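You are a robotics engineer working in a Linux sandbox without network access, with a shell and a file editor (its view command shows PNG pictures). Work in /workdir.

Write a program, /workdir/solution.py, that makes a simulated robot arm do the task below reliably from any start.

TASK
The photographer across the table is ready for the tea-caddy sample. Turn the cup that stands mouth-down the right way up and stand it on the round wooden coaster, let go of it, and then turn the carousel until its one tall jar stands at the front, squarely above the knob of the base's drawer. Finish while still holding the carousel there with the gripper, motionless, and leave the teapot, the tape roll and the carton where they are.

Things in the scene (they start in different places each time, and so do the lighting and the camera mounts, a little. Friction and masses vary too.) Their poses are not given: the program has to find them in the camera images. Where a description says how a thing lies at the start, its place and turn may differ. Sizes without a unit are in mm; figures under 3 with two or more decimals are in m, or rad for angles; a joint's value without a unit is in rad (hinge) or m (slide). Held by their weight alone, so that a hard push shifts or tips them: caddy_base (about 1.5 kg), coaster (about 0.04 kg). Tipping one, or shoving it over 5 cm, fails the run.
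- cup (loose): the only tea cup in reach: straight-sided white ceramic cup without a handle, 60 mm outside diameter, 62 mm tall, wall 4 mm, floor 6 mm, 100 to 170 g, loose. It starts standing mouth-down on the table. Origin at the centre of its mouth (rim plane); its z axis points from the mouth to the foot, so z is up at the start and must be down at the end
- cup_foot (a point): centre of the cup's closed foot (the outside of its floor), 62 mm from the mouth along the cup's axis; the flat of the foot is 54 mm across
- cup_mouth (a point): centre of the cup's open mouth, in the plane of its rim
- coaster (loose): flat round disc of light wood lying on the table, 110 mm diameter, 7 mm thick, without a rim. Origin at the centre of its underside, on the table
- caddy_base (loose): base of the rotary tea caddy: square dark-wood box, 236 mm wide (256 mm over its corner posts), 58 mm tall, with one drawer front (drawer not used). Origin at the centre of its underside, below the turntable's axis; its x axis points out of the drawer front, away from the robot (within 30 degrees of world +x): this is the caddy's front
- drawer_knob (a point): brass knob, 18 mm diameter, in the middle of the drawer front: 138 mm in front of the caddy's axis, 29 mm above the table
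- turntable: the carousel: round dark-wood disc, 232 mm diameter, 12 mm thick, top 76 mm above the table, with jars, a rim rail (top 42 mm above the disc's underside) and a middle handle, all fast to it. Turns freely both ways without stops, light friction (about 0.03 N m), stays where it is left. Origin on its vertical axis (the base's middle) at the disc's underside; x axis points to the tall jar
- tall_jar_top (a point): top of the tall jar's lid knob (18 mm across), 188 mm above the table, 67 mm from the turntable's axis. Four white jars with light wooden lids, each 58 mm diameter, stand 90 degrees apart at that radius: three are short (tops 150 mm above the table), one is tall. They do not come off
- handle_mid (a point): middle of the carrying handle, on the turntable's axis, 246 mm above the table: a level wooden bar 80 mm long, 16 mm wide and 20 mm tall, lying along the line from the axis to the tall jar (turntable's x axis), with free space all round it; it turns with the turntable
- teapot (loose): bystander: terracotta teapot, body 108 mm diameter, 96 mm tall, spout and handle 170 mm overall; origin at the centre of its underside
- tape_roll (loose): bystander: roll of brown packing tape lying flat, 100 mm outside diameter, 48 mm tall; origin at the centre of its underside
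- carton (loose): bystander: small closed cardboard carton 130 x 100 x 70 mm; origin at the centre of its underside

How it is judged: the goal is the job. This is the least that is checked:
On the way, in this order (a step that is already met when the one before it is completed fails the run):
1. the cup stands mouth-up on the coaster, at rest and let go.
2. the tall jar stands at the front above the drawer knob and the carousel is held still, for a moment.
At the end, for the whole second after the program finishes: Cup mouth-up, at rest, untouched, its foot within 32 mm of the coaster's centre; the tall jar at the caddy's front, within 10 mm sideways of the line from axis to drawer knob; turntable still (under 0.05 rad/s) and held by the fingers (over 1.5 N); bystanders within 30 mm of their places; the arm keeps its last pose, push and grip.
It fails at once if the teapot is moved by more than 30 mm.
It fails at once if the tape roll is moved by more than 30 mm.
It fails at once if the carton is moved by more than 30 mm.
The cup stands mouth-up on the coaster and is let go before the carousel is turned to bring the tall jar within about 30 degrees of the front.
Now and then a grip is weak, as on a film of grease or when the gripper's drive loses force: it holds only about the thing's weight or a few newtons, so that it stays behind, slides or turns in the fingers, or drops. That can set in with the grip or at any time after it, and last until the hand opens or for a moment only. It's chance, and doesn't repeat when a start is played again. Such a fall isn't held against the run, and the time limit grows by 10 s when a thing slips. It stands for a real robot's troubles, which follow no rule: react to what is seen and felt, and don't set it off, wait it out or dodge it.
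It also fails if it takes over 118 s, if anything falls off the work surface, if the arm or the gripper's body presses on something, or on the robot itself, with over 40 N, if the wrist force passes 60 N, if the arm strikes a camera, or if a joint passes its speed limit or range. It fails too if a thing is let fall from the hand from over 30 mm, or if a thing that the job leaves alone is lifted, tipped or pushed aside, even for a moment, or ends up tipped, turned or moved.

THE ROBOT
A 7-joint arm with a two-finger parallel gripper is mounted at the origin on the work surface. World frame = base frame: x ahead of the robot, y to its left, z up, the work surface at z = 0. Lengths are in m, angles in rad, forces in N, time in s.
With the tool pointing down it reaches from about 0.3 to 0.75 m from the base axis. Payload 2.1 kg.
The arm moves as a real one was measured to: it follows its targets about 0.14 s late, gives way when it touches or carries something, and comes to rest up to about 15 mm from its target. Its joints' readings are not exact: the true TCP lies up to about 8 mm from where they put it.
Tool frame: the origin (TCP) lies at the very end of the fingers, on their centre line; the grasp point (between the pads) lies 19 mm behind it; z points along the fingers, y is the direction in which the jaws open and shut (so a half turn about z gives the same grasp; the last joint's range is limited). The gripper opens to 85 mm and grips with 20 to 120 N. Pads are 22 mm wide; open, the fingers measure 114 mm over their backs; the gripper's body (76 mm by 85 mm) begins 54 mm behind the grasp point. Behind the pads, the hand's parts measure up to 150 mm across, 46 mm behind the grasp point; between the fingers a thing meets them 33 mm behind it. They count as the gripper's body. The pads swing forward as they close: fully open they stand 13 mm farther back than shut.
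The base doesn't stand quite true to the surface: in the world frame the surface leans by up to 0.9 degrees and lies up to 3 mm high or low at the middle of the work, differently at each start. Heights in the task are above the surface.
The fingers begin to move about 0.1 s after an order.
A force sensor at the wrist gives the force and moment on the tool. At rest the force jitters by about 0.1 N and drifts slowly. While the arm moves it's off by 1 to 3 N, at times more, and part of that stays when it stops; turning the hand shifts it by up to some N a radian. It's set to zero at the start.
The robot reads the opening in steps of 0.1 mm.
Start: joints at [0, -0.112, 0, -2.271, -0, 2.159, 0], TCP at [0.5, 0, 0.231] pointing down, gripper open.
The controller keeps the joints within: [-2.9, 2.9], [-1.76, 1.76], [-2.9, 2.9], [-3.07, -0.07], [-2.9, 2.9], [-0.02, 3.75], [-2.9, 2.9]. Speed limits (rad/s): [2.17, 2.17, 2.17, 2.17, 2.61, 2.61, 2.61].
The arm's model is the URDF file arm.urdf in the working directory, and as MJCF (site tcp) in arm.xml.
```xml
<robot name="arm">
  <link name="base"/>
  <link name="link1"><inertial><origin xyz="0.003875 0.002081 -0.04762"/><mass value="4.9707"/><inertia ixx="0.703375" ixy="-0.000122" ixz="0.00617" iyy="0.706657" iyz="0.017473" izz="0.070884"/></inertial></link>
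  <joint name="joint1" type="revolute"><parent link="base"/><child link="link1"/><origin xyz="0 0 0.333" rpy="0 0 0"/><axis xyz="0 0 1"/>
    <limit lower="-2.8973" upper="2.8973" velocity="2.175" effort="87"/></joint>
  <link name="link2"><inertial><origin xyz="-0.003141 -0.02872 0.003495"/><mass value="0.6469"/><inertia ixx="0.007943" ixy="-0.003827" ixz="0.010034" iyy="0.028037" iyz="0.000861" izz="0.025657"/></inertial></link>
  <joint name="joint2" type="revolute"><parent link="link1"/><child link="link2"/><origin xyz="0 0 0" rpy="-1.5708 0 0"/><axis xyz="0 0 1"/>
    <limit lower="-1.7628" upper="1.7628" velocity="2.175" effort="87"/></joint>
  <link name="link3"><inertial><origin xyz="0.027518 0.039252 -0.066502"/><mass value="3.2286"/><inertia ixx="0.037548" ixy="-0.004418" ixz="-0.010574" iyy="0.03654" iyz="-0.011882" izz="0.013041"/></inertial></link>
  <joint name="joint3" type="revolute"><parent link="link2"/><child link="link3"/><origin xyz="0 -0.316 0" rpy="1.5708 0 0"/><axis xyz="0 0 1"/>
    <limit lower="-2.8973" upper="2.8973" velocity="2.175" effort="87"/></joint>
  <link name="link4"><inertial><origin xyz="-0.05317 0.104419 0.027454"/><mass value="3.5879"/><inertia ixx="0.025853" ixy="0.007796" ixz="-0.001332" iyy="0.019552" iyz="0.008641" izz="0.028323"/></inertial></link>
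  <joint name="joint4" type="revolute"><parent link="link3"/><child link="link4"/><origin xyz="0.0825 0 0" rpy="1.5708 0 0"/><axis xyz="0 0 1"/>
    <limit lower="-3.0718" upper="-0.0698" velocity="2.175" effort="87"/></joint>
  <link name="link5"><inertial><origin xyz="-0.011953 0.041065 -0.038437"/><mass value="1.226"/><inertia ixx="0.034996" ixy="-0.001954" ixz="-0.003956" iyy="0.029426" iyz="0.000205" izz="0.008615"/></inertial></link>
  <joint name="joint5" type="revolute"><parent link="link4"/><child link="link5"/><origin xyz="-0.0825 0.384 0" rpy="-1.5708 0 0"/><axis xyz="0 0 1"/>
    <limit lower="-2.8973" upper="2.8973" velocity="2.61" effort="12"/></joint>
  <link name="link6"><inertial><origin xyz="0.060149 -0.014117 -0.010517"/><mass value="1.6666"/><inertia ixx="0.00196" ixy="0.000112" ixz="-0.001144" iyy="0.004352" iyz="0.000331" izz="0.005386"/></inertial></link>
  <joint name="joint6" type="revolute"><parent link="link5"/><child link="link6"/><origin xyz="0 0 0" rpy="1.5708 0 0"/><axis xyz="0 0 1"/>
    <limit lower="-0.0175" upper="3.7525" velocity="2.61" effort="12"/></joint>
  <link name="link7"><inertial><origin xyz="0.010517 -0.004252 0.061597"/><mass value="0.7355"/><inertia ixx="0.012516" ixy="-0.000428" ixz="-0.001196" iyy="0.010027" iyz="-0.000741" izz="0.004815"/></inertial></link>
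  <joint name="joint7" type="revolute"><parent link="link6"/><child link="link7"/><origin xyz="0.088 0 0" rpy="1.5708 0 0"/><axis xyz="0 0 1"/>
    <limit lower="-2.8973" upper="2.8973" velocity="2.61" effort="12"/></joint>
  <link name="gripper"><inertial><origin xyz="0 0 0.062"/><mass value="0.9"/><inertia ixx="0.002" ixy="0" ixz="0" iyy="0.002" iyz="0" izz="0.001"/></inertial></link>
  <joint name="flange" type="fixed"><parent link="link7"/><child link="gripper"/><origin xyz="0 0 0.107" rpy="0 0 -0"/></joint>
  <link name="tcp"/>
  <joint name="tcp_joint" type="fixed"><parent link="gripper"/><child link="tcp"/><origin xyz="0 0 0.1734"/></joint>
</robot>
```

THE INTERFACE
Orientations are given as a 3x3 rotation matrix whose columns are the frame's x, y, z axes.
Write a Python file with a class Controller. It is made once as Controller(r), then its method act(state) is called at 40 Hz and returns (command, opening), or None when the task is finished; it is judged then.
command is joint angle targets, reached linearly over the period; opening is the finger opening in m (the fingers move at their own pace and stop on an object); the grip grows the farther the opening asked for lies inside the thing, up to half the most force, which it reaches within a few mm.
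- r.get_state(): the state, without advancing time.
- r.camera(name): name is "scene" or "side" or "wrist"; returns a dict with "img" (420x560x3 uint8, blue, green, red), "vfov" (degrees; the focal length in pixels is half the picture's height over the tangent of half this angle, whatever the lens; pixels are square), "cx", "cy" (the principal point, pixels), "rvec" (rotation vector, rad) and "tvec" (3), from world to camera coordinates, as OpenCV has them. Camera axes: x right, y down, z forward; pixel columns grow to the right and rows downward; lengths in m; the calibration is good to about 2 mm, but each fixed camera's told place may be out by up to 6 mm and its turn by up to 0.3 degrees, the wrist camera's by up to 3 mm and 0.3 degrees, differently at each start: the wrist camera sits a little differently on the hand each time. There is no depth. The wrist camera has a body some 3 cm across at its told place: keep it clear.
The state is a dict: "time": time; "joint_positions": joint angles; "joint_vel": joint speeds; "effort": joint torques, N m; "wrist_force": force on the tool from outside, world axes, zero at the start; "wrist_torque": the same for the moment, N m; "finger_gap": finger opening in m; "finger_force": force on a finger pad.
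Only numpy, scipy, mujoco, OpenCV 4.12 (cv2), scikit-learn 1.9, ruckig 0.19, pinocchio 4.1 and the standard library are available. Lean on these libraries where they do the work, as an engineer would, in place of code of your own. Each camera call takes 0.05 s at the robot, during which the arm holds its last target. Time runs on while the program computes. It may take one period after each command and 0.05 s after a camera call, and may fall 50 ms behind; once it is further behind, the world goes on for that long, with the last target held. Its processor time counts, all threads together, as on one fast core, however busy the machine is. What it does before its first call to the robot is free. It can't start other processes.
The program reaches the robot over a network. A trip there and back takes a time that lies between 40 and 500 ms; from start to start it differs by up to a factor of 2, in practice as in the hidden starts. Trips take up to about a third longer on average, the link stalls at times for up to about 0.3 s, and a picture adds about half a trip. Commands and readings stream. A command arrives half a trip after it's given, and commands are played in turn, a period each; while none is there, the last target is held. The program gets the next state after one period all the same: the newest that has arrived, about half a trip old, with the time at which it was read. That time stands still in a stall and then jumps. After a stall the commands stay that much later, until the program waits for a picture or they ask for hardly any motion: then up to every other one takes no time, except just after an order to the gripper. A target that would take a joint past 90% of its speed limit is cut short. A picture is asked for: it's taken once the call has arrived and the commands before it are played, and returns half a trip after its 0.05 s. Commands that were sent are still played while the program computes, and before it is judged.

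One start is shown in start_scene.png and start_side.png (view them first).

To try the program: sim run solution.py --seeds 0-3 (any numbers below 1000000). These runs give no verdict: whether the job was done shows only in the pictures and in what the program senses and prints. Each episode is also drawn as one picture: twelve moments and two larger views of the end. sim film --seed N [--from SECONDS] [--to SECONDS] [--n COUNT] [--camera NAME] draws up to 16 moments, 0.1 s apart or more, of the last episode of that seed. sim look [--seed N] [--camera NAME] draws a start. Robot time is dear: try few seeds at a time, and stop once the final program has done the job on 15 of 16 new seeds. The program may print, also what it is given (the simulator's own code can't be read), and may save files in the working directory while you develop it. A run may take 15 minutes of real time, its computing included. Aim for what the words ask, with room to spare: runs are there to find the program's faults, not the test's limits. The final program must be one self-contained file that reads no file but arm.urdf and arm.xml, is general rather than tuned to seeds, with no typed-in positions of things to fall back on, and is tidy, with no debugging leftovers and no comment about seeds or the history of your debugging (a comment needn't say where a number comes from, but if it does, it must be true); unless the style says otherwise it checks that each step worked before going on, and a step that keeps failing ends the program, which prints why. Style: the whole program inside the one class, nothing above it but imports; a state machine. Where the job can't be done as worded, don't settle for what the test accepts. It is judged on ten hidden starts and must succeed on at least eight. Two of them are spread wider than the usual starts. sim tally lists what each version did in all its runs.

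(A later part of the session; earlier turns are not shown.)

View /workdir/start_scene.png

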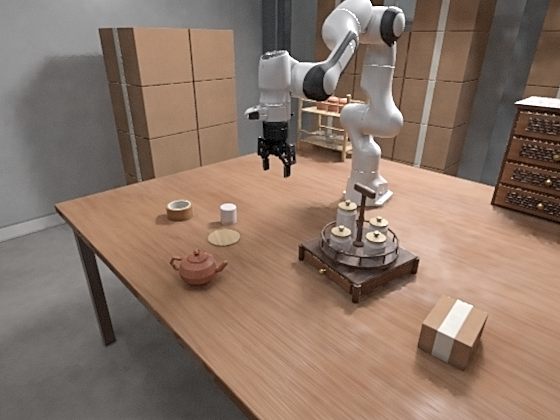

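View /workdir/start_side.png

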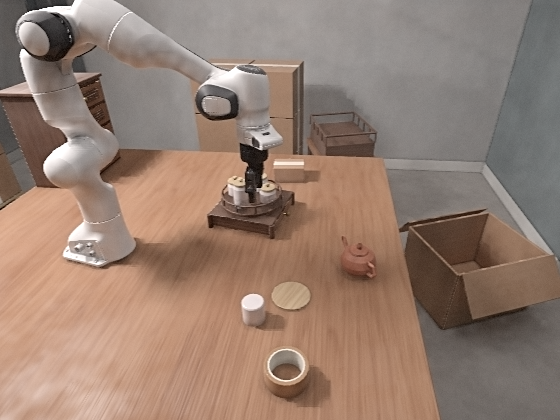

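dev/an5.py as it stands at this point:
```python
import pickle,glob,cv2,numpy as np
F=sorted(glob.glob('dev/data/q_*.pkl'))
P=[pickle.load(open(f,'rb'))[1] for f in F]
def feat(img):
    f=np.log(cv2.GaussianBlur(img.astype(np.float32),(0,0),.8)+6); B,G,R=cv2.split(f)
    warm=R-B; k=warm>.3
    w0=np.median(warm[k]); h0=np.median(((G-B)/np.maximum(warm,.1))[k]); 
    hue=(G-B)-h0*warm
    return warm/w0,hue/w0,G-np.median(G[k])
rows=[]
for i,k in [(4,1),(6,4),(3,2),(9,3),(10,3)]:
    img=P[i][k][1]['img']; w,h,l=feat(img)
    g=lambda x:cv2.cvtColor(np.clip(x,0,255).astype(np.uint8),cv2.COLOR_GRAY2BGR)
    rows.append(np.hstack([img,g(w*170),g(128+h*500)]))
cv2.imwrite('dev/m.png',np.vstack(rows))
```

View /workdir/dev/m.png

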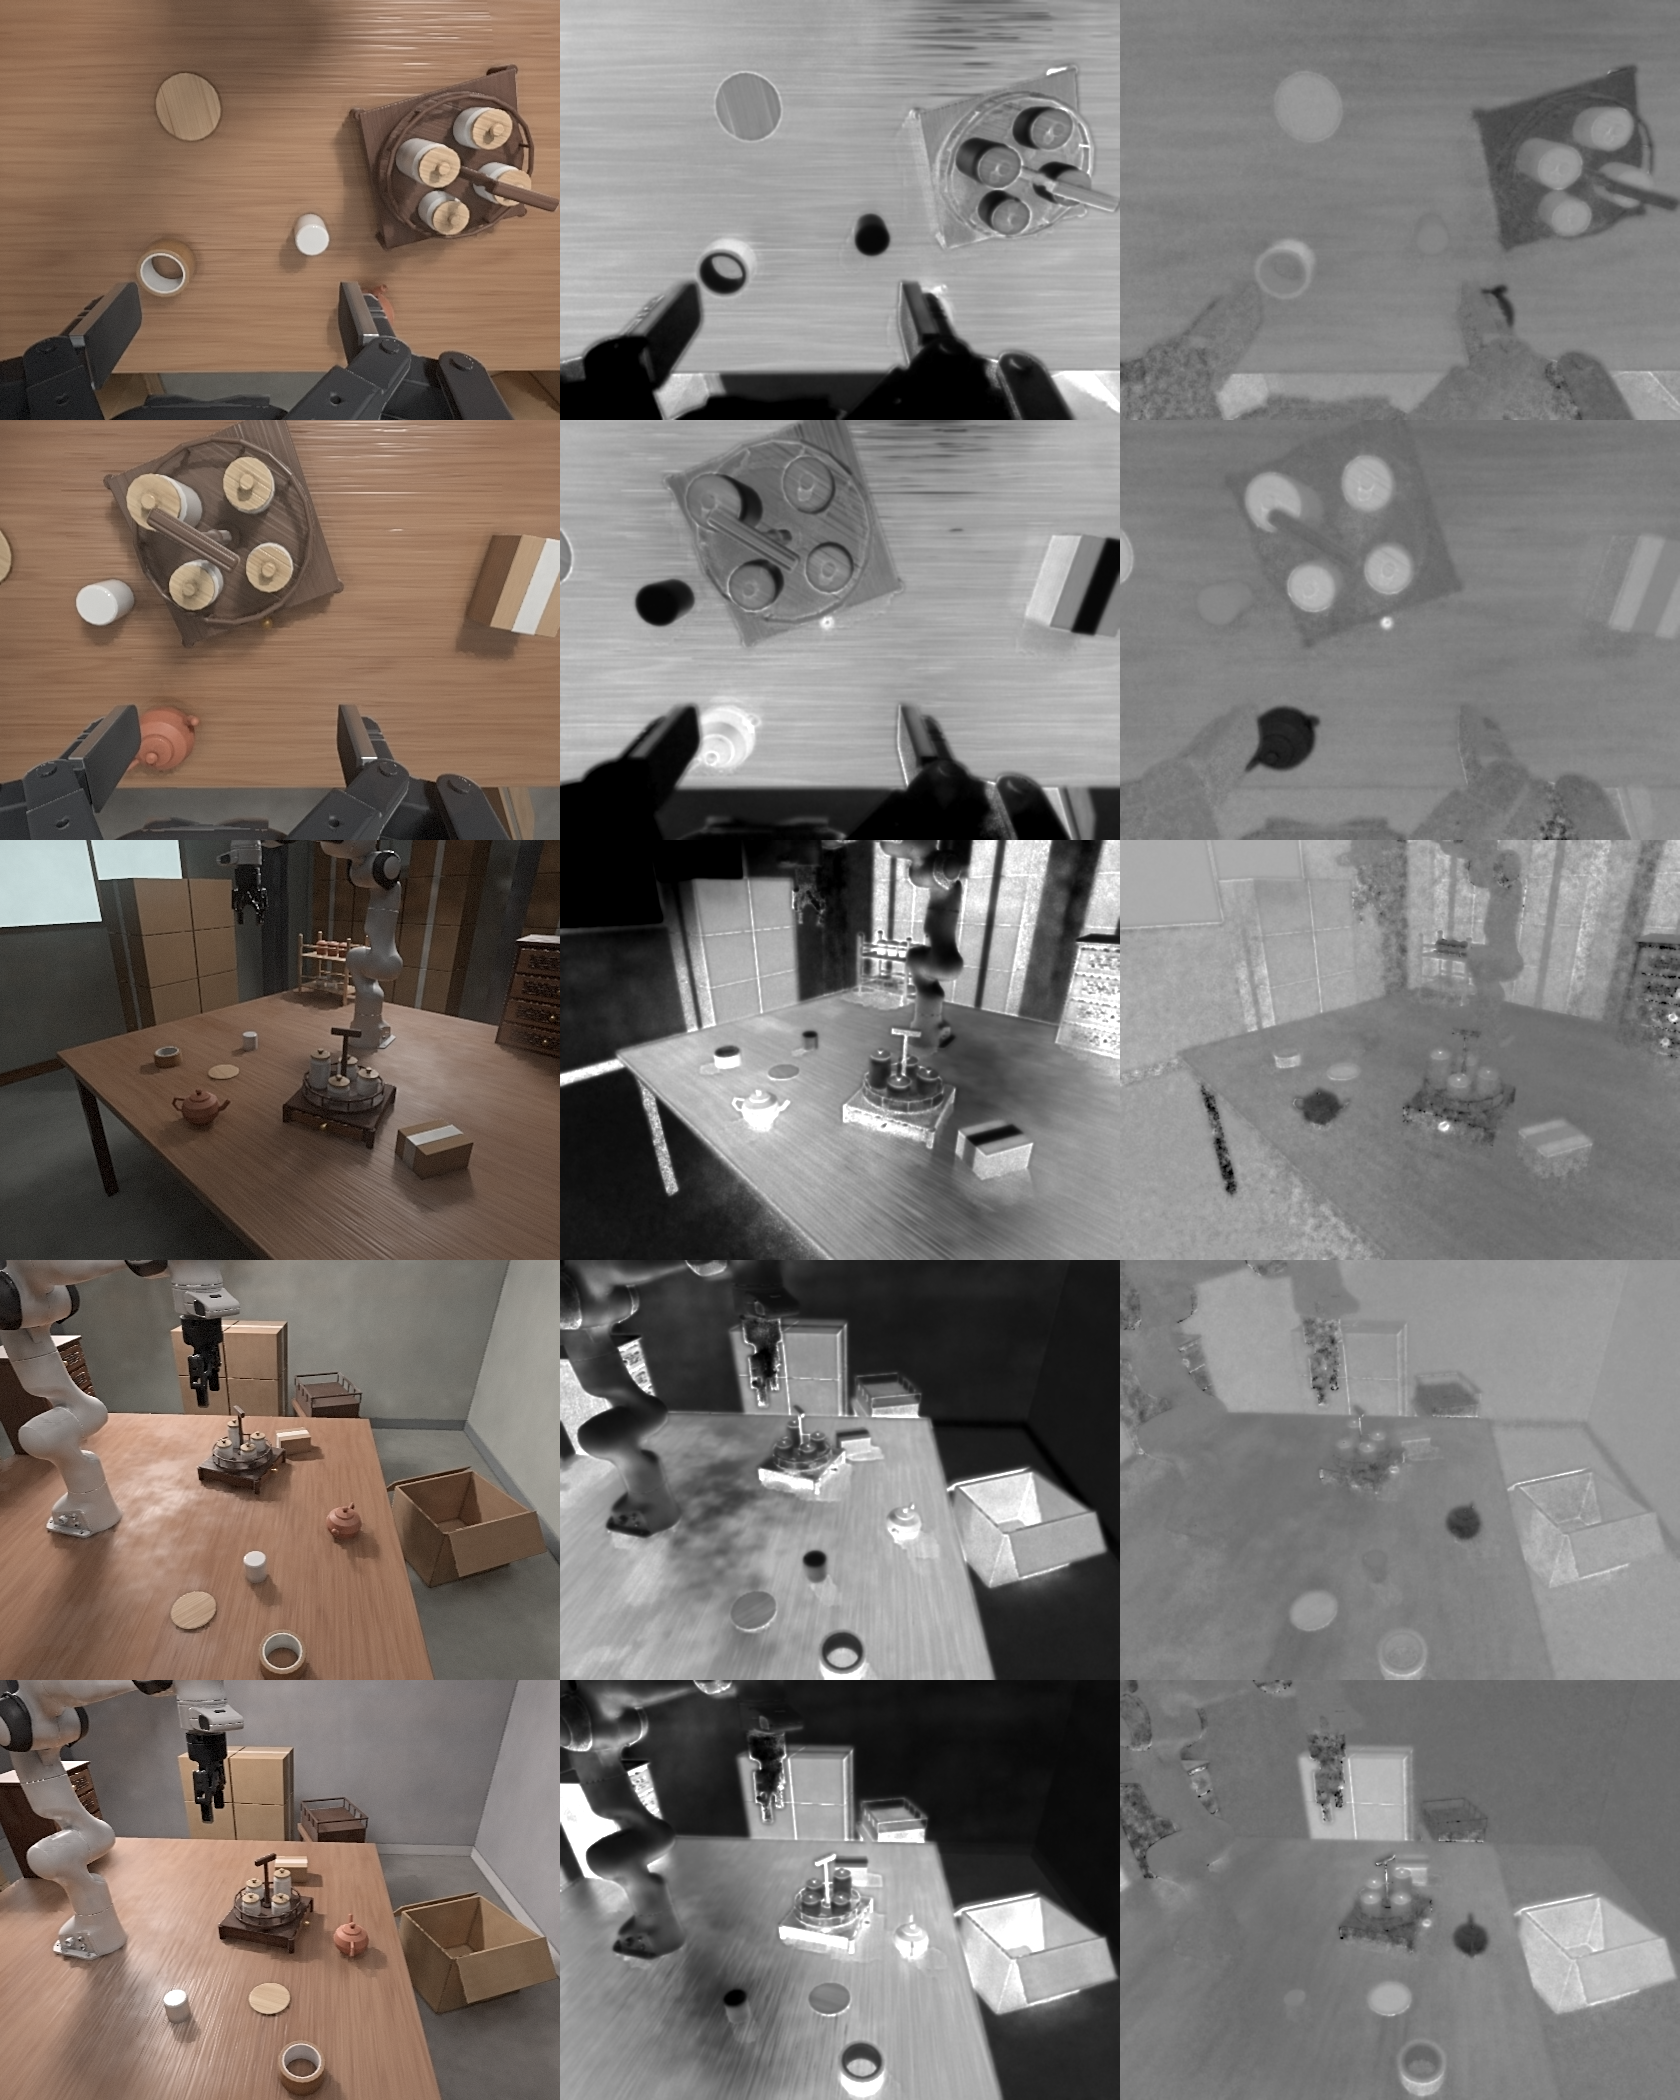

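```bash
cd /workdir; cat > dev/an6.py <<'E'
exec(open('dev/core.py').read())
import time
np.set_printoptions(precision=2,suppress=True,linewidth=200)
class R:
    def get_state(s): return {'joint_positions':[0,-0.112,0,-2.271,0,2.159,0]}
Core.run=lambda s:None
c=Core(R()); t0=time.time(); n=0
yaws=np.radians(np.arange(-165,166,30))
print(np.degrees(yaws))
for tilt in [-55,-45,-35,35,45]:
  print('tilt',tilt)
  for r in [.3,.35,.4,.45,.5,.55,.6,.65,.7,.75]:
    row=[]
    for y in yaws:
        q=c.Q_REST.copy(); q[6]=-y
        q=c.ik(np.array([r,0,.035,y,0]),q)
        for u in (.33,.66,1): q=c.ik(np.array([r,0,.035,y,np.radians(tilt)*u]),q); n+=1
        p,Rm=c.fk(q); J=c.jacobian(p); e=np.linalg.norm(p-[r,0,.035]); mg=np.minimum(q-c.Q_LOW,c.Q_HIGH-q)
        row.append('%5.2f/%d/%.2f'%(mg.min(),mg.argmin()+1,np.linalg.svd(J)[1][-1]) if e<.002 else '     --     ')
    print(r,' '.join(row))
print((time.time()-t0)/n)
E
python dev/an6.py
```

```text
[-165. -135. -105.  -75.  -45.  -15.   15.   45.   75.  105.  135.  165.]
tilt -55
0.3 -0.12/4/0.10  0.07/4/0.12  0.30/4/0.17  0.54/4/0.22  0.75/4/0.22  0.87/4/0.21  0.87/4/0.21  0.75/4/0.22  0.54/4/0.22  0.30/4/0.17  0.07/4/0.12 -0.12/4/0.10
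0.35 -0.48/6/0.11  0.18/4/0.15  0.41/4/0.19  0.68/4/0.22  0.92/4/0.21  1.06/4/0.19  1.06/4/0.19  0.92/4/0.21  0.68/4/0.22  0.41/4/0.19  0.18/4/0.15 -0.48/6/0.11
0.4  0.15/4/0.16  0.30/4/0.17  0.54/4/0.22  0.83/4/0.21  1.10/4/0.19  1.05/2/0.17  1.05/2/0.17  1.10/4/0.19  0.83/4/0.21  0.54/4/0.22  0.30/4/0.17  0.15/4/0.16
0.45  0.20/5/0.18  0.43/4/0.19  0.67/4/0.22  0.98/4/0.20  1.03/2/0.17  0.92/2/0.14  0.92/2/0.14  1.03/2/0.17  0.98/4/0.20  0.67/4/0.22  0.43/4/0.19  0.20/5/0.18
0.5  0.20/5/0.20  0.56/4/0.20  0.81/4/0.22  1.09/2/0.19  0.90/2/0.14  0.76/2/0.11  0.76/2/0.11  0.90/2/0.14  1.09/2/0.19  0.81/4/0.22  0.56/4/0.20  0.20/5/0.20
0.55      --       0.70/4/0.22  0.96/4/0.21  0.99/2/0.17  0.74/2/0.11  0.46/2/0.03  0.46/2/0.03  0.74/2/0.11  0.99/2/0.17  0.96/4/0.21  0.70/4/0.22      --     
0.6      --       0.85/4/0.21  1.10/2/0.19  0.86/2/0.14  0.47/2/0.04      --           --       0.47/2/0.04  0.86/2/0.14  1.10/2/0.19  0.85/4/0.21      --     
0.65      --       1.01/4/0.20  0.99/2/0.18  0.70/2/0.10      --           --           --           --       0.70/2/0.10  0.99/2/0.18  1.01/4/0.20      --     
0.7      --       1.07/2/0.18  0.87/2/0.15  0.40/2/0.03      --           --           --           --       0.40/2/0.03  0.87/2/0.15  1.07/2/0.18      --     
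0.75  0.06/6/0.19  0.96/2/0.16  0.73/2/0.12      --           --           --           --           --           --       0.73/2/0.12  0.96/2/0.16  0.06/6/0.19
tilt -45
0.3 -0.05/4/0.11  0.05/4/0.11  0.23/4/0.14  0.43/4/0.20  0.61/4/0.22  0.71/4/0.22  0.71/4/0.22  0.61/4/0.22  0.43/4/0.20  0.23/4/0.14  0.05/4/0.11 -0.05/4/0.11
0.35      --       0.18/4/0.13  0.35/4/0.17  0.57/4/0.22  0.77/4/0.21  0.89/4/0.20  0.89/4/0.20  0.77/4/0.21  0.57/4/0.22  0.35/4/0.17  0.18/4/0.13      --     
0.4  0.21/5/0.16  0.31/4/0.15  0.48/4/0.19  0.72/4/0.22  0.94/4/0.20  1.08/4/0.19  1.08/4/0.19  0.94/4/0.20  0.72/4/0.22  0.48/4/0.19  0.31/4/0.15  0.21/5/0.16
0.45  0.23/5/0.17  0.44/4/0.16  0.62/4/0.22  0.88/4/0.21  1.13/4/0.19  1.08/2/0.17  1.08/2/0.17  1.13/4/0.19  0.88/4/0.21  0.62/4/0.22  0.44/4/0.16  0.23/5/0.17
0.5  0.27/5/0.17  0.58/4/0.17  0.76/4/0.22  1.05/4/0.20  1.05/2/0.16  0.95/2/0.14  0.95/2/0.14  1.05/2/0.16  1.05/4/0.20  0.76/4/0.22  0.58/4/0.17  0.27/5/0.17
0.55      --       0.72/4/0.18  0.92/4/0.21  1.10/2/0.18  0.91/2/0.14  0.77/2/0.10  0.77/2/0.10  0.91/2/0.14  1.10/2/0.18  0.92/4/0.21  0.72/4/0.18 -0.13/6/0.17
0.6 -0.03/6/0.18  0.87/4/0.18  1.08/4/0.19  0.98/2/0.15  0.73/2/0.09      --           --       0.73/2/0.09  0.98/2/0.15  1.08/4/0.19  0.87/4/0.18 -0.03/6/0.18
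0.65  0.07/6/0.19  1.03/4/0.18  1.06/2/0.18  0.83/2/0.12      --           --           --           --       0.83/2/0.12  1.06/2/0.18  1.03/4/0.18  0.07/6/0.19
0.7  0.17/6/0.19  1.09/2/0.17  0.94/2/0.15  0.62/2/0.08      --           --           --           --       0.62/2/0.08  0.94/2/0.15  1.09/2/0.17  0.17/6/0.19
0.75  0.27/6/0.18  0.98/2/0.15  0.79/2/0.12      --           --           --           --           --           --       0.79/2/0.12  0.98/2/0.15  0.27/6/0.18
tilt -35
0.3  0.05/4/0.11  0.06/4/0.09  0.17/4/0.12  0.33/4/0.17  0.47/4/0.22  0.56/4/0.22  0.56/4/0.22  0.47/4/0.22  0.33/4/0.17  0.17/4/0.12  0.06/4/0.09  0.05/4/0.11
0.35      --       0.20/4/0.11  0.30/4/0.14  0.47/4/0.21  0.63/4/0.22  0.72/4/0.22  0.72/4/0.22  0.63/4/0.22  0.47/4/0.21  0.30/4/0.14  0.20/4/0.11      --     
0.4  0.27/5/0.12  0.33/4/0.12  0.44/4/0.16  0.62/4/0.22  0.80/4/0.21  0.90/4/0.20  0.90/4/0.20  0.80/4/0.21  0.62/4/0.22  0.44/4/0.16  0.33/4/0.12  0.27/5/0.12
0.45  0.35/5/0.12  0.46/4/0.13  0.58/4/0.19  0.78/4/0.22  0.98/4/0.20  1.10/4/0.19  1.10/4/0.19  0.98/4/0.20  0.78/4/0.22  0.58/4/0.19  0.46/4/0.13  0.35/5/0.12
0.5  0.05/6/0.13  0.60/4/0.14  0.72/4/0.21  0.94/4/0.20  1.17/4/0.18  1.10/2/0.16  1.10/2/0.16  1.17/4/0.18  0.94/4/0.20  0.72/4/0.21  0.60/4/0.14  0.05/6/0.13
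0.55  0.14/6/0.15  0.74/4/0.14  0.88/4/0.20  1.13/4/0.19  1.05/2/0.16  0.96/2/0.14  0.96/2/0.14  1.05/2/0.16  1.13/4/0.19  0.88/4/0.20  0.74/4/0.14  0.14/6/0.15
0.6  0.23/6/0.16  0.89/4/0.15  1.05/4/0.19  1.07/2/0.17  0.91/2/0.13  0.78/2/0.09  0.78/2/0.09  0.91/2/0.13  1.07/2/0.17  1.05/4/0.19  0.89/4/0.15  0.23/6/0.16
0.65  0.29/7/0.16  1.04/4/0.16  1.11/2/0.18  0.94/2/0.14  0.71/2/0.08      --           --       0.71/2/0.08  0.94/2/0.14  1.11/2/0.18  1.04/4/0.16  0.29/7/0.16
0.7  0.30/7/0.17  1.05/6/0.16  0.99/2/0.16  0.76/2/0.10      --           --           --           --       0.76/2/0.10  0.99/2/0.16  1.05/6/0.16  0.30/7/0.17
0.75  0.30/7/0.17  0.99/2/0.15  0.84/2/0.13      --           --           --           --           --           --       0.84/2/0.13  0.99/2/0.15  0.30/7/0.17
tilt 35
0.3      --       0.22/7/0.11  0.14/7/0.19  0.17/4/0.12  0.06/4/0.09  0.02/4/0.05  0.02/4/0.05  0.06/4/0.09  0.17/4/0.12  0.14/7/0.19  0.22/7/0.11      --     
0.35  0.24/7/0.15  0.23/7/0.17  0.22/7/0.21  0.24/7/0.14  0.20/4/0.11 -0.02/7/0.11 -0.02/7/0.11  0.20/4/0.11  0.24/7/0.14  0.22/7/0.21  0.23/7/0.17  0.24/7/0.15
0.4  0.24/7/0.17  0.25/7/0.19  0.27/7/0.22  0.32/7/0.16  0.29/7/0.12  0.20/7/0.12  0.20/7/0.12  0.29/7/0.12  0.32/7/0.16  0.27/7/0.22  0.25/7/0.19  0.24/7/0.17
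0.45  0.24/7/0.17  0.26/7/0.19  0.30/7/0.22  0.40/7/0.19  0.38/7/0.13  0.26/7/0.13  0.26/7/0.13  0.38/7/0.13  0.40/7/0.19  0.30/7/0.22  0.26/7/0.19  0.24/7/0.17
0.5  0.23/7/0.16  0.27/7/0.18  0.37/7/0.20  0.48/7/0.21  0.49/7/0.14      --           --       0.49/7/0.14  0.48/7/0.21  0.37/7/0.20  0.27/7/0.18  0.23/7/0.16
0.55  0.23/7/0.13  0.28/7/0.16  0.44/7/0.19  0.57/7/0.20  0.60/7/0.14  0.13/6/0.14  0.13/6/0.14  0.60/7/0.14  0.57/7/0.20  0.44/7/0.19  0.28/7/0.16  0.23/7/0.13
0.6  0.21/7/0.09  0.29/7/0.13  0.51/7/0.17  0.67/7/0.19  0.73/7/0.15  0.22/6/0.14  0.22/6/0.14  0.73/7/0.15  0.67/7/0.19  0.51/7/0.17  0.29/7/0.13  0.21/7/0.09
0.65      --       0.33/7/0.08  0.59/7/0.14  0.77/7/0.18  0.87/7/0.16  0.32/6/0.13  0.32/6/0.13  0.87/7/0.16  0.77/7/0.18  0.59/7/0.14  0.33/7/0.08      --     
0.7      --           --       0.68/7/0.10  0.88/7/0.16  1.03/7/0.16  0.42/6/0.16  0.42/6/0.16  1.03/7/0.16  0.88/7/0.16  0.68/7/0.10      --           --     
0.75      --           --           --       0.84/2/0.13  0.99/2/0.15  0.53/6/0.17  0.53/6/0.17  0.99/2/0.15  0.84/2/0.13      --           --           --     
tilt 45
0.3      --       0.24/7/0.15  0.21/7/0.13  0.04/7/0.15 -0.03/7/0.11      --           --      -0.03/7/0.11  0.04/7/0.15  0.21/7/0.13  0.24/7/0.15      --     
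0.35  0.24/7/0.18  0.24/7/0.18  0.22/7/0.19  0.12/7/0.17  0.03/7/0.13  0.10/4/0.14  0.10/4/0.14  0.03/7/0.13  0.12/7/0.17  0.22/7/0.19  0.24/7/0.18  0.24/7/0.18
0.4  0.24/7/0.17  0.25/7/0.19  0.25/7/0.21  0.20/7/0.20  0.10/7/0.15  0.20/4/0.06  0.20/4/0.06  0.10/7/0.15  0.20/7/0.20  0.25/7/0.21  0.25/7/0.19  0.24/7/0.17
0.45  0.23/7/0.16  0.26/7/0.18  0.27/7/0.21  0.26/7/0.22  0.18/7/0.17  0.24/7/0.12  0.24/7/0.12  0.18/7/0.17  0.26/7/0.22  0.27/7/0.21  0.26/7/0.18  0.23/7/0.16
0.5  0.23/7/0.14  0.27/7/0.16  0.30/7/0.20  0.33/7/0.22  0.26/7/0.18  0.25/7/0.17  0.25/7/0.17  0.26/7/0.18  0.33/7/0.22  0.30/7/0.20  0.27/7/0.16  0.23/7/0.14
0.55  0.22/7/0.10  0.28/7/0.13  0.37/7/0.18  0.42/7/0.21  0.34/7/0.18      --           --       0.34/7/0.18  0.42/7/0.21  0.37/7/0.18  0.28/7/0.13  0.22/7/0.10
0.6      --       0.29/7/0.09  0.46/7/0.15  0.51/7/0.19  0.45/7/0.18      --           --       0.45/7/0.18  0.51/7/0.19  0.46/7/0.15  0.29/7/0.09      --     
0.65      --           --       0.55/7/0.12  0.62/7/0.18  0.56/7/0.18      --           --       0.56/7/0.18  0.62/7/0.18  0.55/7/0.12      --           --     
0.7      --           --       0.62/2/0.07  0.73/7/0.15  0.69/7/0.17      --           --       0.69/7/0.17  0.73/7/0.15  0.62/2/0.07      --           --     
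0.75      --           --           --       0.79/2/0.12  0.84/7/0.15  0.26/6/0.16  0.26/6/0.16  0.84/7/0.15  0.79/2/0.12      --           --           --     
0.0011858966615464952
```

```bash
cd /workdir; cat > dev/v1.py <<'E'
import pickle,glob,cv2,numpy as np,time
from types import SimpleNamespace as NS
np.set_printoptions(precision=3,suppress=True,linewidth=200)
F=sorted(glob.glob('dev/data/q_*.pkl'))
P=[pickle.load(open(f,'rb'))[1] for f in F]
def view(name,c):
    img=c['img']; f=img.shape[0]/2/np.tan(np.radians(c['vfov'])/2)
    K=np.array([[f,0,c['cx']],[0,f,c['cy']],[0,0,1]]); R=cv2.Rodrigues(np.array(c['rvec'],float))[0]
    B,G,Rr=cv2.split(cv2.log(cv2.GaussianBlur(img.astype(np.float32),(0,0),.7)+6))
    warm=Rr-B; k=warm[::4,::4]>.3; w=warm[::4,::4][k]
    w0=np.median(w); h0=np.median((G-B)[::4,::4][k]/w)
    feat=np.dstack([G-np.median(G[::4,::4][k]),1-warm/w0,(G-B-h0*warm)/w0])
    return NS(name=name,img=img,P=K@np.c_[R,c['tvec']],eye=-R.T@c['tvec'],feat=feat)
CELL=.005; ORG=np.array([.1,-.8]); SH=(180,320); PAD=40
def rect(v,f,z):
    H=v.P@np.array([[0,CELL,ORG[0]-PAD*CELL],[CELL,0,ORG[1]-PAD*CELL],[0,0,z],[0,0,1]])
    return cv2.warpPerspective(f,H,(SH[1]+2*PAD,SH[0]+2*PAD),flags=cv2.INTER_LINEAR|cv2.WARP_INVERSE_MAP,borderValue=np.nan)
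def blob(vs,w,z,h,ri,ro):
    tot=np.zeros(SH,np.float32); cnt=np.zeros(SH,np.float32)
    for v in vs:
        f=v.feat@np.float32(w)
        if v.name=='wrist':
            f[278:,:150]=np.nan; f[278:,325:]=np.nan; f[360:]=np.nan
        a=rect(v,f,z); b=np.fmin(rect(v,f,0),rect(v,f,h))
        for t in np.arange(16)*np.pi/8:
            u=np.array([np.cos(t),np.sin(t)])/CELL
            (i,j),(k,l)=np.rint(PAD+ri*u).astype(int),np.rint(PAD+ro*u).astype(int)
            d=np.clip(a[i:i+SH[0],j:j+SH[1]]-b[k:k+SH[0],l:l+SH[1]],-1,1); ok=d==d
            tot+=np.where(ok,d,0); cnt+=ok
    return cv2.GaussianBlur(tot/np.maximum(cnt,32),(0,0),1)
O={'caddy':((-1.5,0,-6),.058,.058,.11,.185),'teapot':((0,0,-7),.045,.06,.035,.075),'carton':((0,0,16),.07,.07,.04,.1),'tape':((0,3,6),.048,.048,.04,.06),'coaster':((0,0,16),.007,.007,.043,.067),'cup':((0,2,0),.04,.062,.015,.052)}
EX={'caddy':.15,'teapot':.08,'carton':.09,'tape':.065,'coaster':.0,'cup':0}
X,Y=np.meshgrid(ORG[0]+CELL*np.arange(SH[0]),ORG[1]+CELL*np.arange(SH[1]),indexing='ij')
if __name__=='__main__':
  ims=[]
  for p in P:
    t0=time.time(); vs=[view(n,c) for n,c,_,_ in p[1:4]]; free=np.hypot(X,Y)>.2; out='';im=p[2][1]['img'].copy()
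    for n in ['caddy','teapot','tape','coaster','cup','carton']:
        s=blob(vs,*O[n])*free; i=s.argmax(); x,y=X.flat[i],Y.flat[i]; far=np.hypot(X-x,Y-y)>.1; j=(s*far).argmax()
        out+='%s %.2f %.2f %.2f/%.2f(%.1f,%.1f) | '%(n[:3],x,y,s.flat[i],s.flat[j],X.flat[j],Y.flat[j]); free&=np.hypot(X-x,Y-y)>EX[n]
        u=vs[1].P@[x,y,O[n][1],1]; u=(u[:2]/u[2]).astype(int); cv2.circle(im,tuple(map(int,u)),2,(0,255,0),-1); cv2.putText(im,n[:3],tuple(map(int,u)),0,.5,(255,0,0))
    print(out,'%.2f'%(time.time()-t0)); ims.append(im[130:400,100:540])
  ims+=[ims[0]*0]; cv2.imwrite('dev/m.png',np.vstack([np.hstack(ims[i*3:i*3+3]) for i in range(4)]))
E
python dev/v1.py
```

View /workdir/dev/m.png

```text
cad 0.46 0.16 0.75/0.55(0.6,0.1) | tea 0.74 -0.03 0.98/0.26(0.4,0.3) | tap 0.71 -0.39 0.89/0.76(0.5,0.5) | coa 0.56 -0.14 0.50/0.32(0.4,0.5) | cup 0.40 -0.21 0.99/0.67(0.5,0.6) | car 0.54 0.54 0.63/0.57(0.2,0.1) |  0.33
cad 0.53 0.21 0.67/0.48(0.6,0.1) | tea 0.84 -0.09 0.93/0.37(0.5,0.4) | tap 0.61 -0.44 0.85/0.63(0.6,0.6) | coa 0.51 -0.26 0.78/0.47(0.6,0.6) | cup 0.64 -0.16 1.00/0.68(0.6,0.6) | car 0.55 0.53 0.77/0.63(0.9,-0.2) |  0.22
cad 0.49 0.12 0.72/0.56(0.6,0.1) | tea 0.77 -0.03 1.00/0.39(0.5,0.3) | tap 0.47 0.59 0.90/0.73(0.7,-0.4) | coa 0.61 -0.15 0.82/0.38(0.7,-0.4) | cup 0.39 -0.27 0.97/0.87(0.7,-0.4) | car 0.69 0.04 0.65/0.59(0.6,-0.2) |  0.20
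cad 0.51 0.23 0.74/0.55(0.6,0.3) | tea 0.80 -0.03 0.89/0.27(0.6,0.2) | tap 0.68 -0.43 0.84/0.74(0.5,0.5) | coa 0.59 -0.21 0.61/0.41(0.5,0.5) | cup 0.38 -0.31 0.93/0.72(0.4,0.4) | car 0.53 0.51 0.69/0.50(0.2,-0.7) |  0.32
cad 0.48 0.13 0.71/0.55(0.7,0.1) | tea 0.78 0.02 0.99/0.36(0.6,0.0) | tap 0.68 -0.38 0.82/0.67(0.6,0.6) | coa 0.39 -0.31 0.51/0.33(0.3,0.0) | cup 0.61 -0.10 1.00/0.64(0.6,0.7) | car 0.70 0.03 0.62/0.59(0.3,0.1) |  0.35
cad 0.47 0.31 0.84/0.61(0.5,0.2) | tea 0.81 0.03 0.97/0.36(0.6,0.4) | tap 0.59 0.53 0.85/0.85(0.7,-0.5) | coa 0.55 -0.11 0.87/0.45(0.5,0.5) | cup 0.69 -0.16 0.98/0.76(0.6,-0.4) | car 0.36 0.48 0.68/0.55(0.3,0.3) |  0.35
cad 0.51 0.10 0.61/0.47(0.6,0.2) | tea 0.81 -0.02 1.00/0.26(0.4,0.2) | tap 0.56 0.54 0.90/0.82(0.7,-0.5) | coa 0.52 -0.29 0.81/0.47(0.7,-0.5) | cup 0.58 -0.09 1.00/0.76(0.5,0.6) | car 0.73 0.01 0.58/0.53(0.3,0.7) |  0.42
cad 0.45 0.30 0.75/0.51(0.5,0.3) | tea 0.82 0.00 0.95/0.35(0.6,0.4) | tap 0.70 -0.38 0.83/0.72(0.3,0.4) | coa 0.44 -0.22 0.82/0.59(0.5,0.6) | cup 0.56 -0.30 0.99/0.73(0.3,0.4) | car 0.51 0.53 0.70/0.69(0.3,0.3) |  0.36
cad 0.55 0.26 0.74/0.53(0.7,0.3) | tea 0.81 0.00 1.00/0.38(0.6,0.1) | tap 0.69 -0.43 0.76/0.67(0.6,0.6) | coa 0.47 -0.29 0.63/0.38(0.5,0.1) | cup 0.68 -0.07 0.97/0.70(0.5,0.4) | car 0.61 0.47 0.71/0.60(1.0,-0.0) |  0.35
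cad 0.42 0.32 0.79/0.64(0.5,0.2) | tea 0.79 -0.01 0.90/0.30(0.6,0.4) | tap 0.64 -0.44 0.84/0.76(0.6,0.5) | coa 0.42 -0.33 0.72/0.32(1.0,-0.0) | cup 0.55 -0.19 0.99/0.70(0.6,0.6) | car 0.58 0.52 0.60/0.50(0.4,0.7) |  0.29
cad 0.55 0.11 0.78/0.63(0.7,0.1) | tea 0.80 0.03 0.95/0.39(0.7,0.2) | tap 0.67 -0.40 0.85/0.65(0.6,0.5) | coa 0.58 -0.20 0.86/0.49(0.6,0.5) | cup 0.34 -0.26 0.94/0.63(0.6,0.6) | car 0.56 0.40 0.74/0.62(0.7,0.0) |  0.38
```

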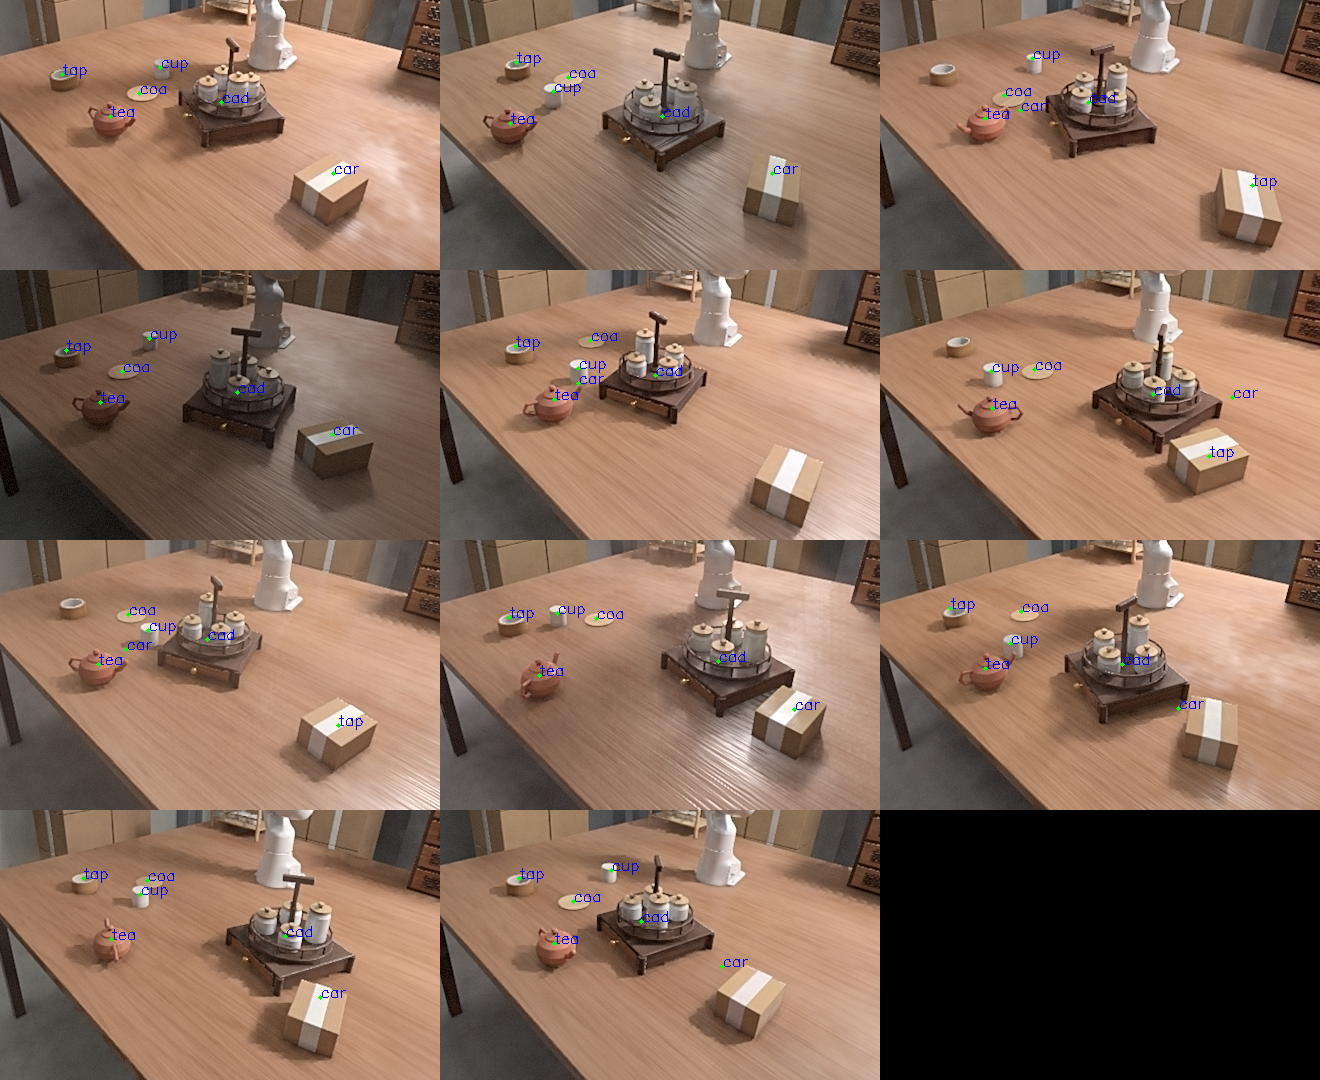

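```bash
cd /workdir; cat > dev/v2.py <<'E'
exec(open('dev/v1.py').read().split("def blob")[0])
X,Y=np.meshgrid(ORG[0]+CELL*np.arange(SH[0]),ORG[1]+CELL*np.arange(SH[1]),indexing='ij')
def blob(vs,w,z,ri,ro):
    tot=np.zeros(SH,np.float32); cnt=np.zeros(SH,np.float32)
    for v in vs:
        f=v.feat@np.float32(w)
        if v.name=='wrist':
            f[278:,:150]=np.nan; f[278:,325:]=np.nan; f[360:]=np.nan
        a=rect(v,f,z); b=np.maximum(np.fmin(rect(v,f,0),a),-.3)
        for t in np.arange(12)*np.pi/6:
            u=np.array([np.cos(t),np.sin(t)])/CELL
            (i,j),(k,l)=np.rint(PAD+ri*u).astype(int),np.rint(PAD+ro*u).astype(int)
            d=np.clip(a[i:i+SH[0],j:j+SH[1]]-b[k:k+SH[0],l:l+SH[1]],-1,1); ok=d==d
            tot+=np.where(ok,d,0); cnt+=ok
    return np.maximum(cv2.GaussianBlur(tot/np.maximum(cnt,24),(0,0),1),0)
WH=(0,2,0); YE=(0,0,20)
O={'caddy':[((-1.5,0,-6),.058,.11,.185),((0,1,12),.14,.067,.12)],
'teapot':[((0,0,-7),.045,.035,.08)],
'carton':[(YE,.07,.045,.11),(YE,.035,.045,.11),(WH,.07,.005,.045)],
'tape':[((0,3,0),.048,.04,.06),(YE,.035,.045,.07),((0,-3,0),.02,.05,.0)],
'coaster':[(YE,.007,.045,.067),(YE,.007,.025,.067)],
'cup':[(WH,.04,.015,.052),(WH,.055,.005,.052)]}
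O['tape']=O['tape'][:2]
EX={'caddy':.14,'teapot':.08,'carton':.1,'tape':.065,'coaster':.0,'cup':0}
if __name__=='__main__':
  ims=[]
  for p in P:
    t0=time.time(); vs=[view(n,c) for n,c,_,_ in p[1:4]]; free=np.hypot(X,Y)>.2; out='';im=p[2][1]['img'].copy()
    for n in ['caddy','teapot','carton','tape','coaster','cup']:
        s=np.prod([blob(vs,*c) for c in O[n]],0)**(1/len(O[n]))*free; i=s.argmax(); x,y=X.flat[i],Y.flat[i]; far=np.hypot(X-x,Y-y)>.1; j=(s*far).argmax()
        out+='%s %.2f %.2f %.2f/%.2f(%.1f,%.1f) | '%(n[:3],x,y,s.flat[i],s.flat[j],X.flat[j],Y.flat[j]); free&=np.hypot(X-x,Y-y)>EX[n]
        u=vs[1].P@[x,y,O[n][0][1],1]; u=(u[:2]/u[2]).astype(int); cv2.circle(im,tuple(map(int,u)),2,(0,255,0),-1); cv2.putText(im,n[:3],tuple(map(int,u)),0,.5,(255,0,0))
    print(out,'%.2f'%(time.time()-t0)); ims.append(im[130:400,100:540])
  ims+=[ims[0]*0]; cv2.imwrite('dev/m.png',np.vstack([np.hstack(ims[i*3:i*3+3]) for i in range(4)]))
E
python dev/v2.py
```

```text
cad 0.45 0.18 0.56/0.30(0.5,0.1) | tea 0.74 -0.03 0.96/0.35(0.5,0.0) | car 0.53 0.54 0.61/0.53(0.7,-0.4) | tap 0.71 -0.39 0.67/0.46(0.5,-0.1) | coa 0.55 -0.14 0.68/0.31(0.4,0.5) | cup 0.40 -0.21 0.97/0.51(0.3,0.1) |  0.45
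cad 0.52 0.21 0.66/0.39(0.6,0.3) | tea 0.83 -0.09 0.92/0.33(0.6,0.1) | car 0.54 0.54 0.85/0.57(0.6,-0.4) | tap 0.61 -0.44 0.68/0.40(0.5,-0.3) | coa 0.51 -0.26 0.93/0.27(0.6,0.6) | cup 0.64 -0.16 0.98/0.67(0.4,0.3) |  0.33
cad 0.51 0.15 0.54/0.33(0.5,0.6) | tea 0.76 -0.03 1.00/0.34(0.6,0.0) | car 0.54 0.60 0.71/0.36(0.6,-0.2) | tap 0.60 -0.15 0.41/0.38(0.7,-0.4) | coa 0.69 -0.40 0.45/0.33(0.3,0.4) | cup 0.39 -0.27 0.96/0.87(0.7,-0.4) |  0.28
cad 0.51 0.23 0.67/0.44(0.6,0.2) | tea 0.80 -0.03 0.84/0.31(0.6,0.2) | car 0.51 0.51 0.71/0.60(0.7,-0.4) | tap 0.68 -0.43 0.69/0.47(0.6,-0.2) | coa 0.59 -0.21 0.82/0.37(1.0,-0.1) | cup 0.38 -0.31 0.95/0.70(0.4,0.4) |  0.32
cad 0.48 0.12 0.55/0.37(0.7,0.0) | tea 0.78 0.01 0.98/0.39(0.6,0.0) | car 0.58 0.58 0.53/0.36(0.7,-0.4) | tap 0.68 -0.37 0.50/0.35(0.4,-0.3) | coa 0.40 -0.31 0.70/0.24(0.4,0.4) | cup 0.61 -0.09 0.97/0.50(0.8,-0.8) |  0.32
cad 0.47 0.30 0.78/0.50(0.6,0.3) | tea 0.81 0.03 0.94/0.38(0.6,0.4) | car 0.58 0.52 0.81/0.44(0.7,-0.5) | tap 0.65 -0.45 0.56/0.53(0.5,-0.1) | coa 0.55 -0.11 0.97/0.51(0.5,0.6) | cup 0.69 -0.15 0.95/0.53(0.3,0.3) |  0.35
cad 0.48 0.11 0.61/0.39(0.6,0.1) | tea 0.82 -0.03 0.97/0.21(0.4,0.5) | car 0.55 0.54 0.64/0.41(0.7,-0.4) | tap 0.67 -0.45 0.51/0.46(0.5,-0.3) | coa 0.52 -0.29 0.94/0.32(0.4,0.3) | cup 0.58 -0.08 0.98/0.50(0.9,-0.8) |  0.40
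cad 0.44 0.30 0.76/0.47(0.5,0.3) | tea 0.82 0.00 0.89/0.33(0.5,0.2) | car 0.48 0.53 0.76/0.46(0.7,-0.4) | tap 0.70 -0.38 0.57/0.41(0.4,-0.2) | coa 0.44 -0.22 0.94/0.33(0.4,0.5) | cup 0.56 -0.31 0.96/0.73(0.3,0.4) |  0.38
cad 0.57 0.27 0.67/0.37(0.6,0.4) | tea 0.81 -0.01 0.99/0.46(0.6,0.1) | car 0.57 0.53 0.70/0.34(0.6,-0.8) | tap 0.69 -0.43 0.43/0.37(0.5,-0.3) | coa 0.47 -0.29 0.80/0.32(0.2,0.1) | cup 0.68 -0.07 0.96/0.66(0.5,0.4) |  0.45
cad 0.43 0.32 0.68/0.49(0.5,0.3) | tea 0.79 -0.01 0.87/0.30(0.5,0.4) | car 0.59 0.51 0.74/0.57(0.7,-0.4) | tap 0.64 -0.44 0.66/0.51(0.4,-0.3) | coa 0.42 -0.33 0.88/0.42(1.0,-0.0) | cup 0.55 -0.19 0.96/0.64(0.5,0.4) |  0.30
cad 0.54 0.15 0.64/0.37(0.6,0.1) | tea 0.80 0.03 0.90/0.36(0.6,0.0) | car 0.56 0.48 0.71/0.41(0.6,-0.2) | tap 0.57 -0.20 0.55/0.50(0.7,-0.4) | coa 0.67 -0.41 0.38/0.32(0.4,0.4) | cup 0.34 -0.26 0.92/0.81(0.7,-0.4) |  0.36
```

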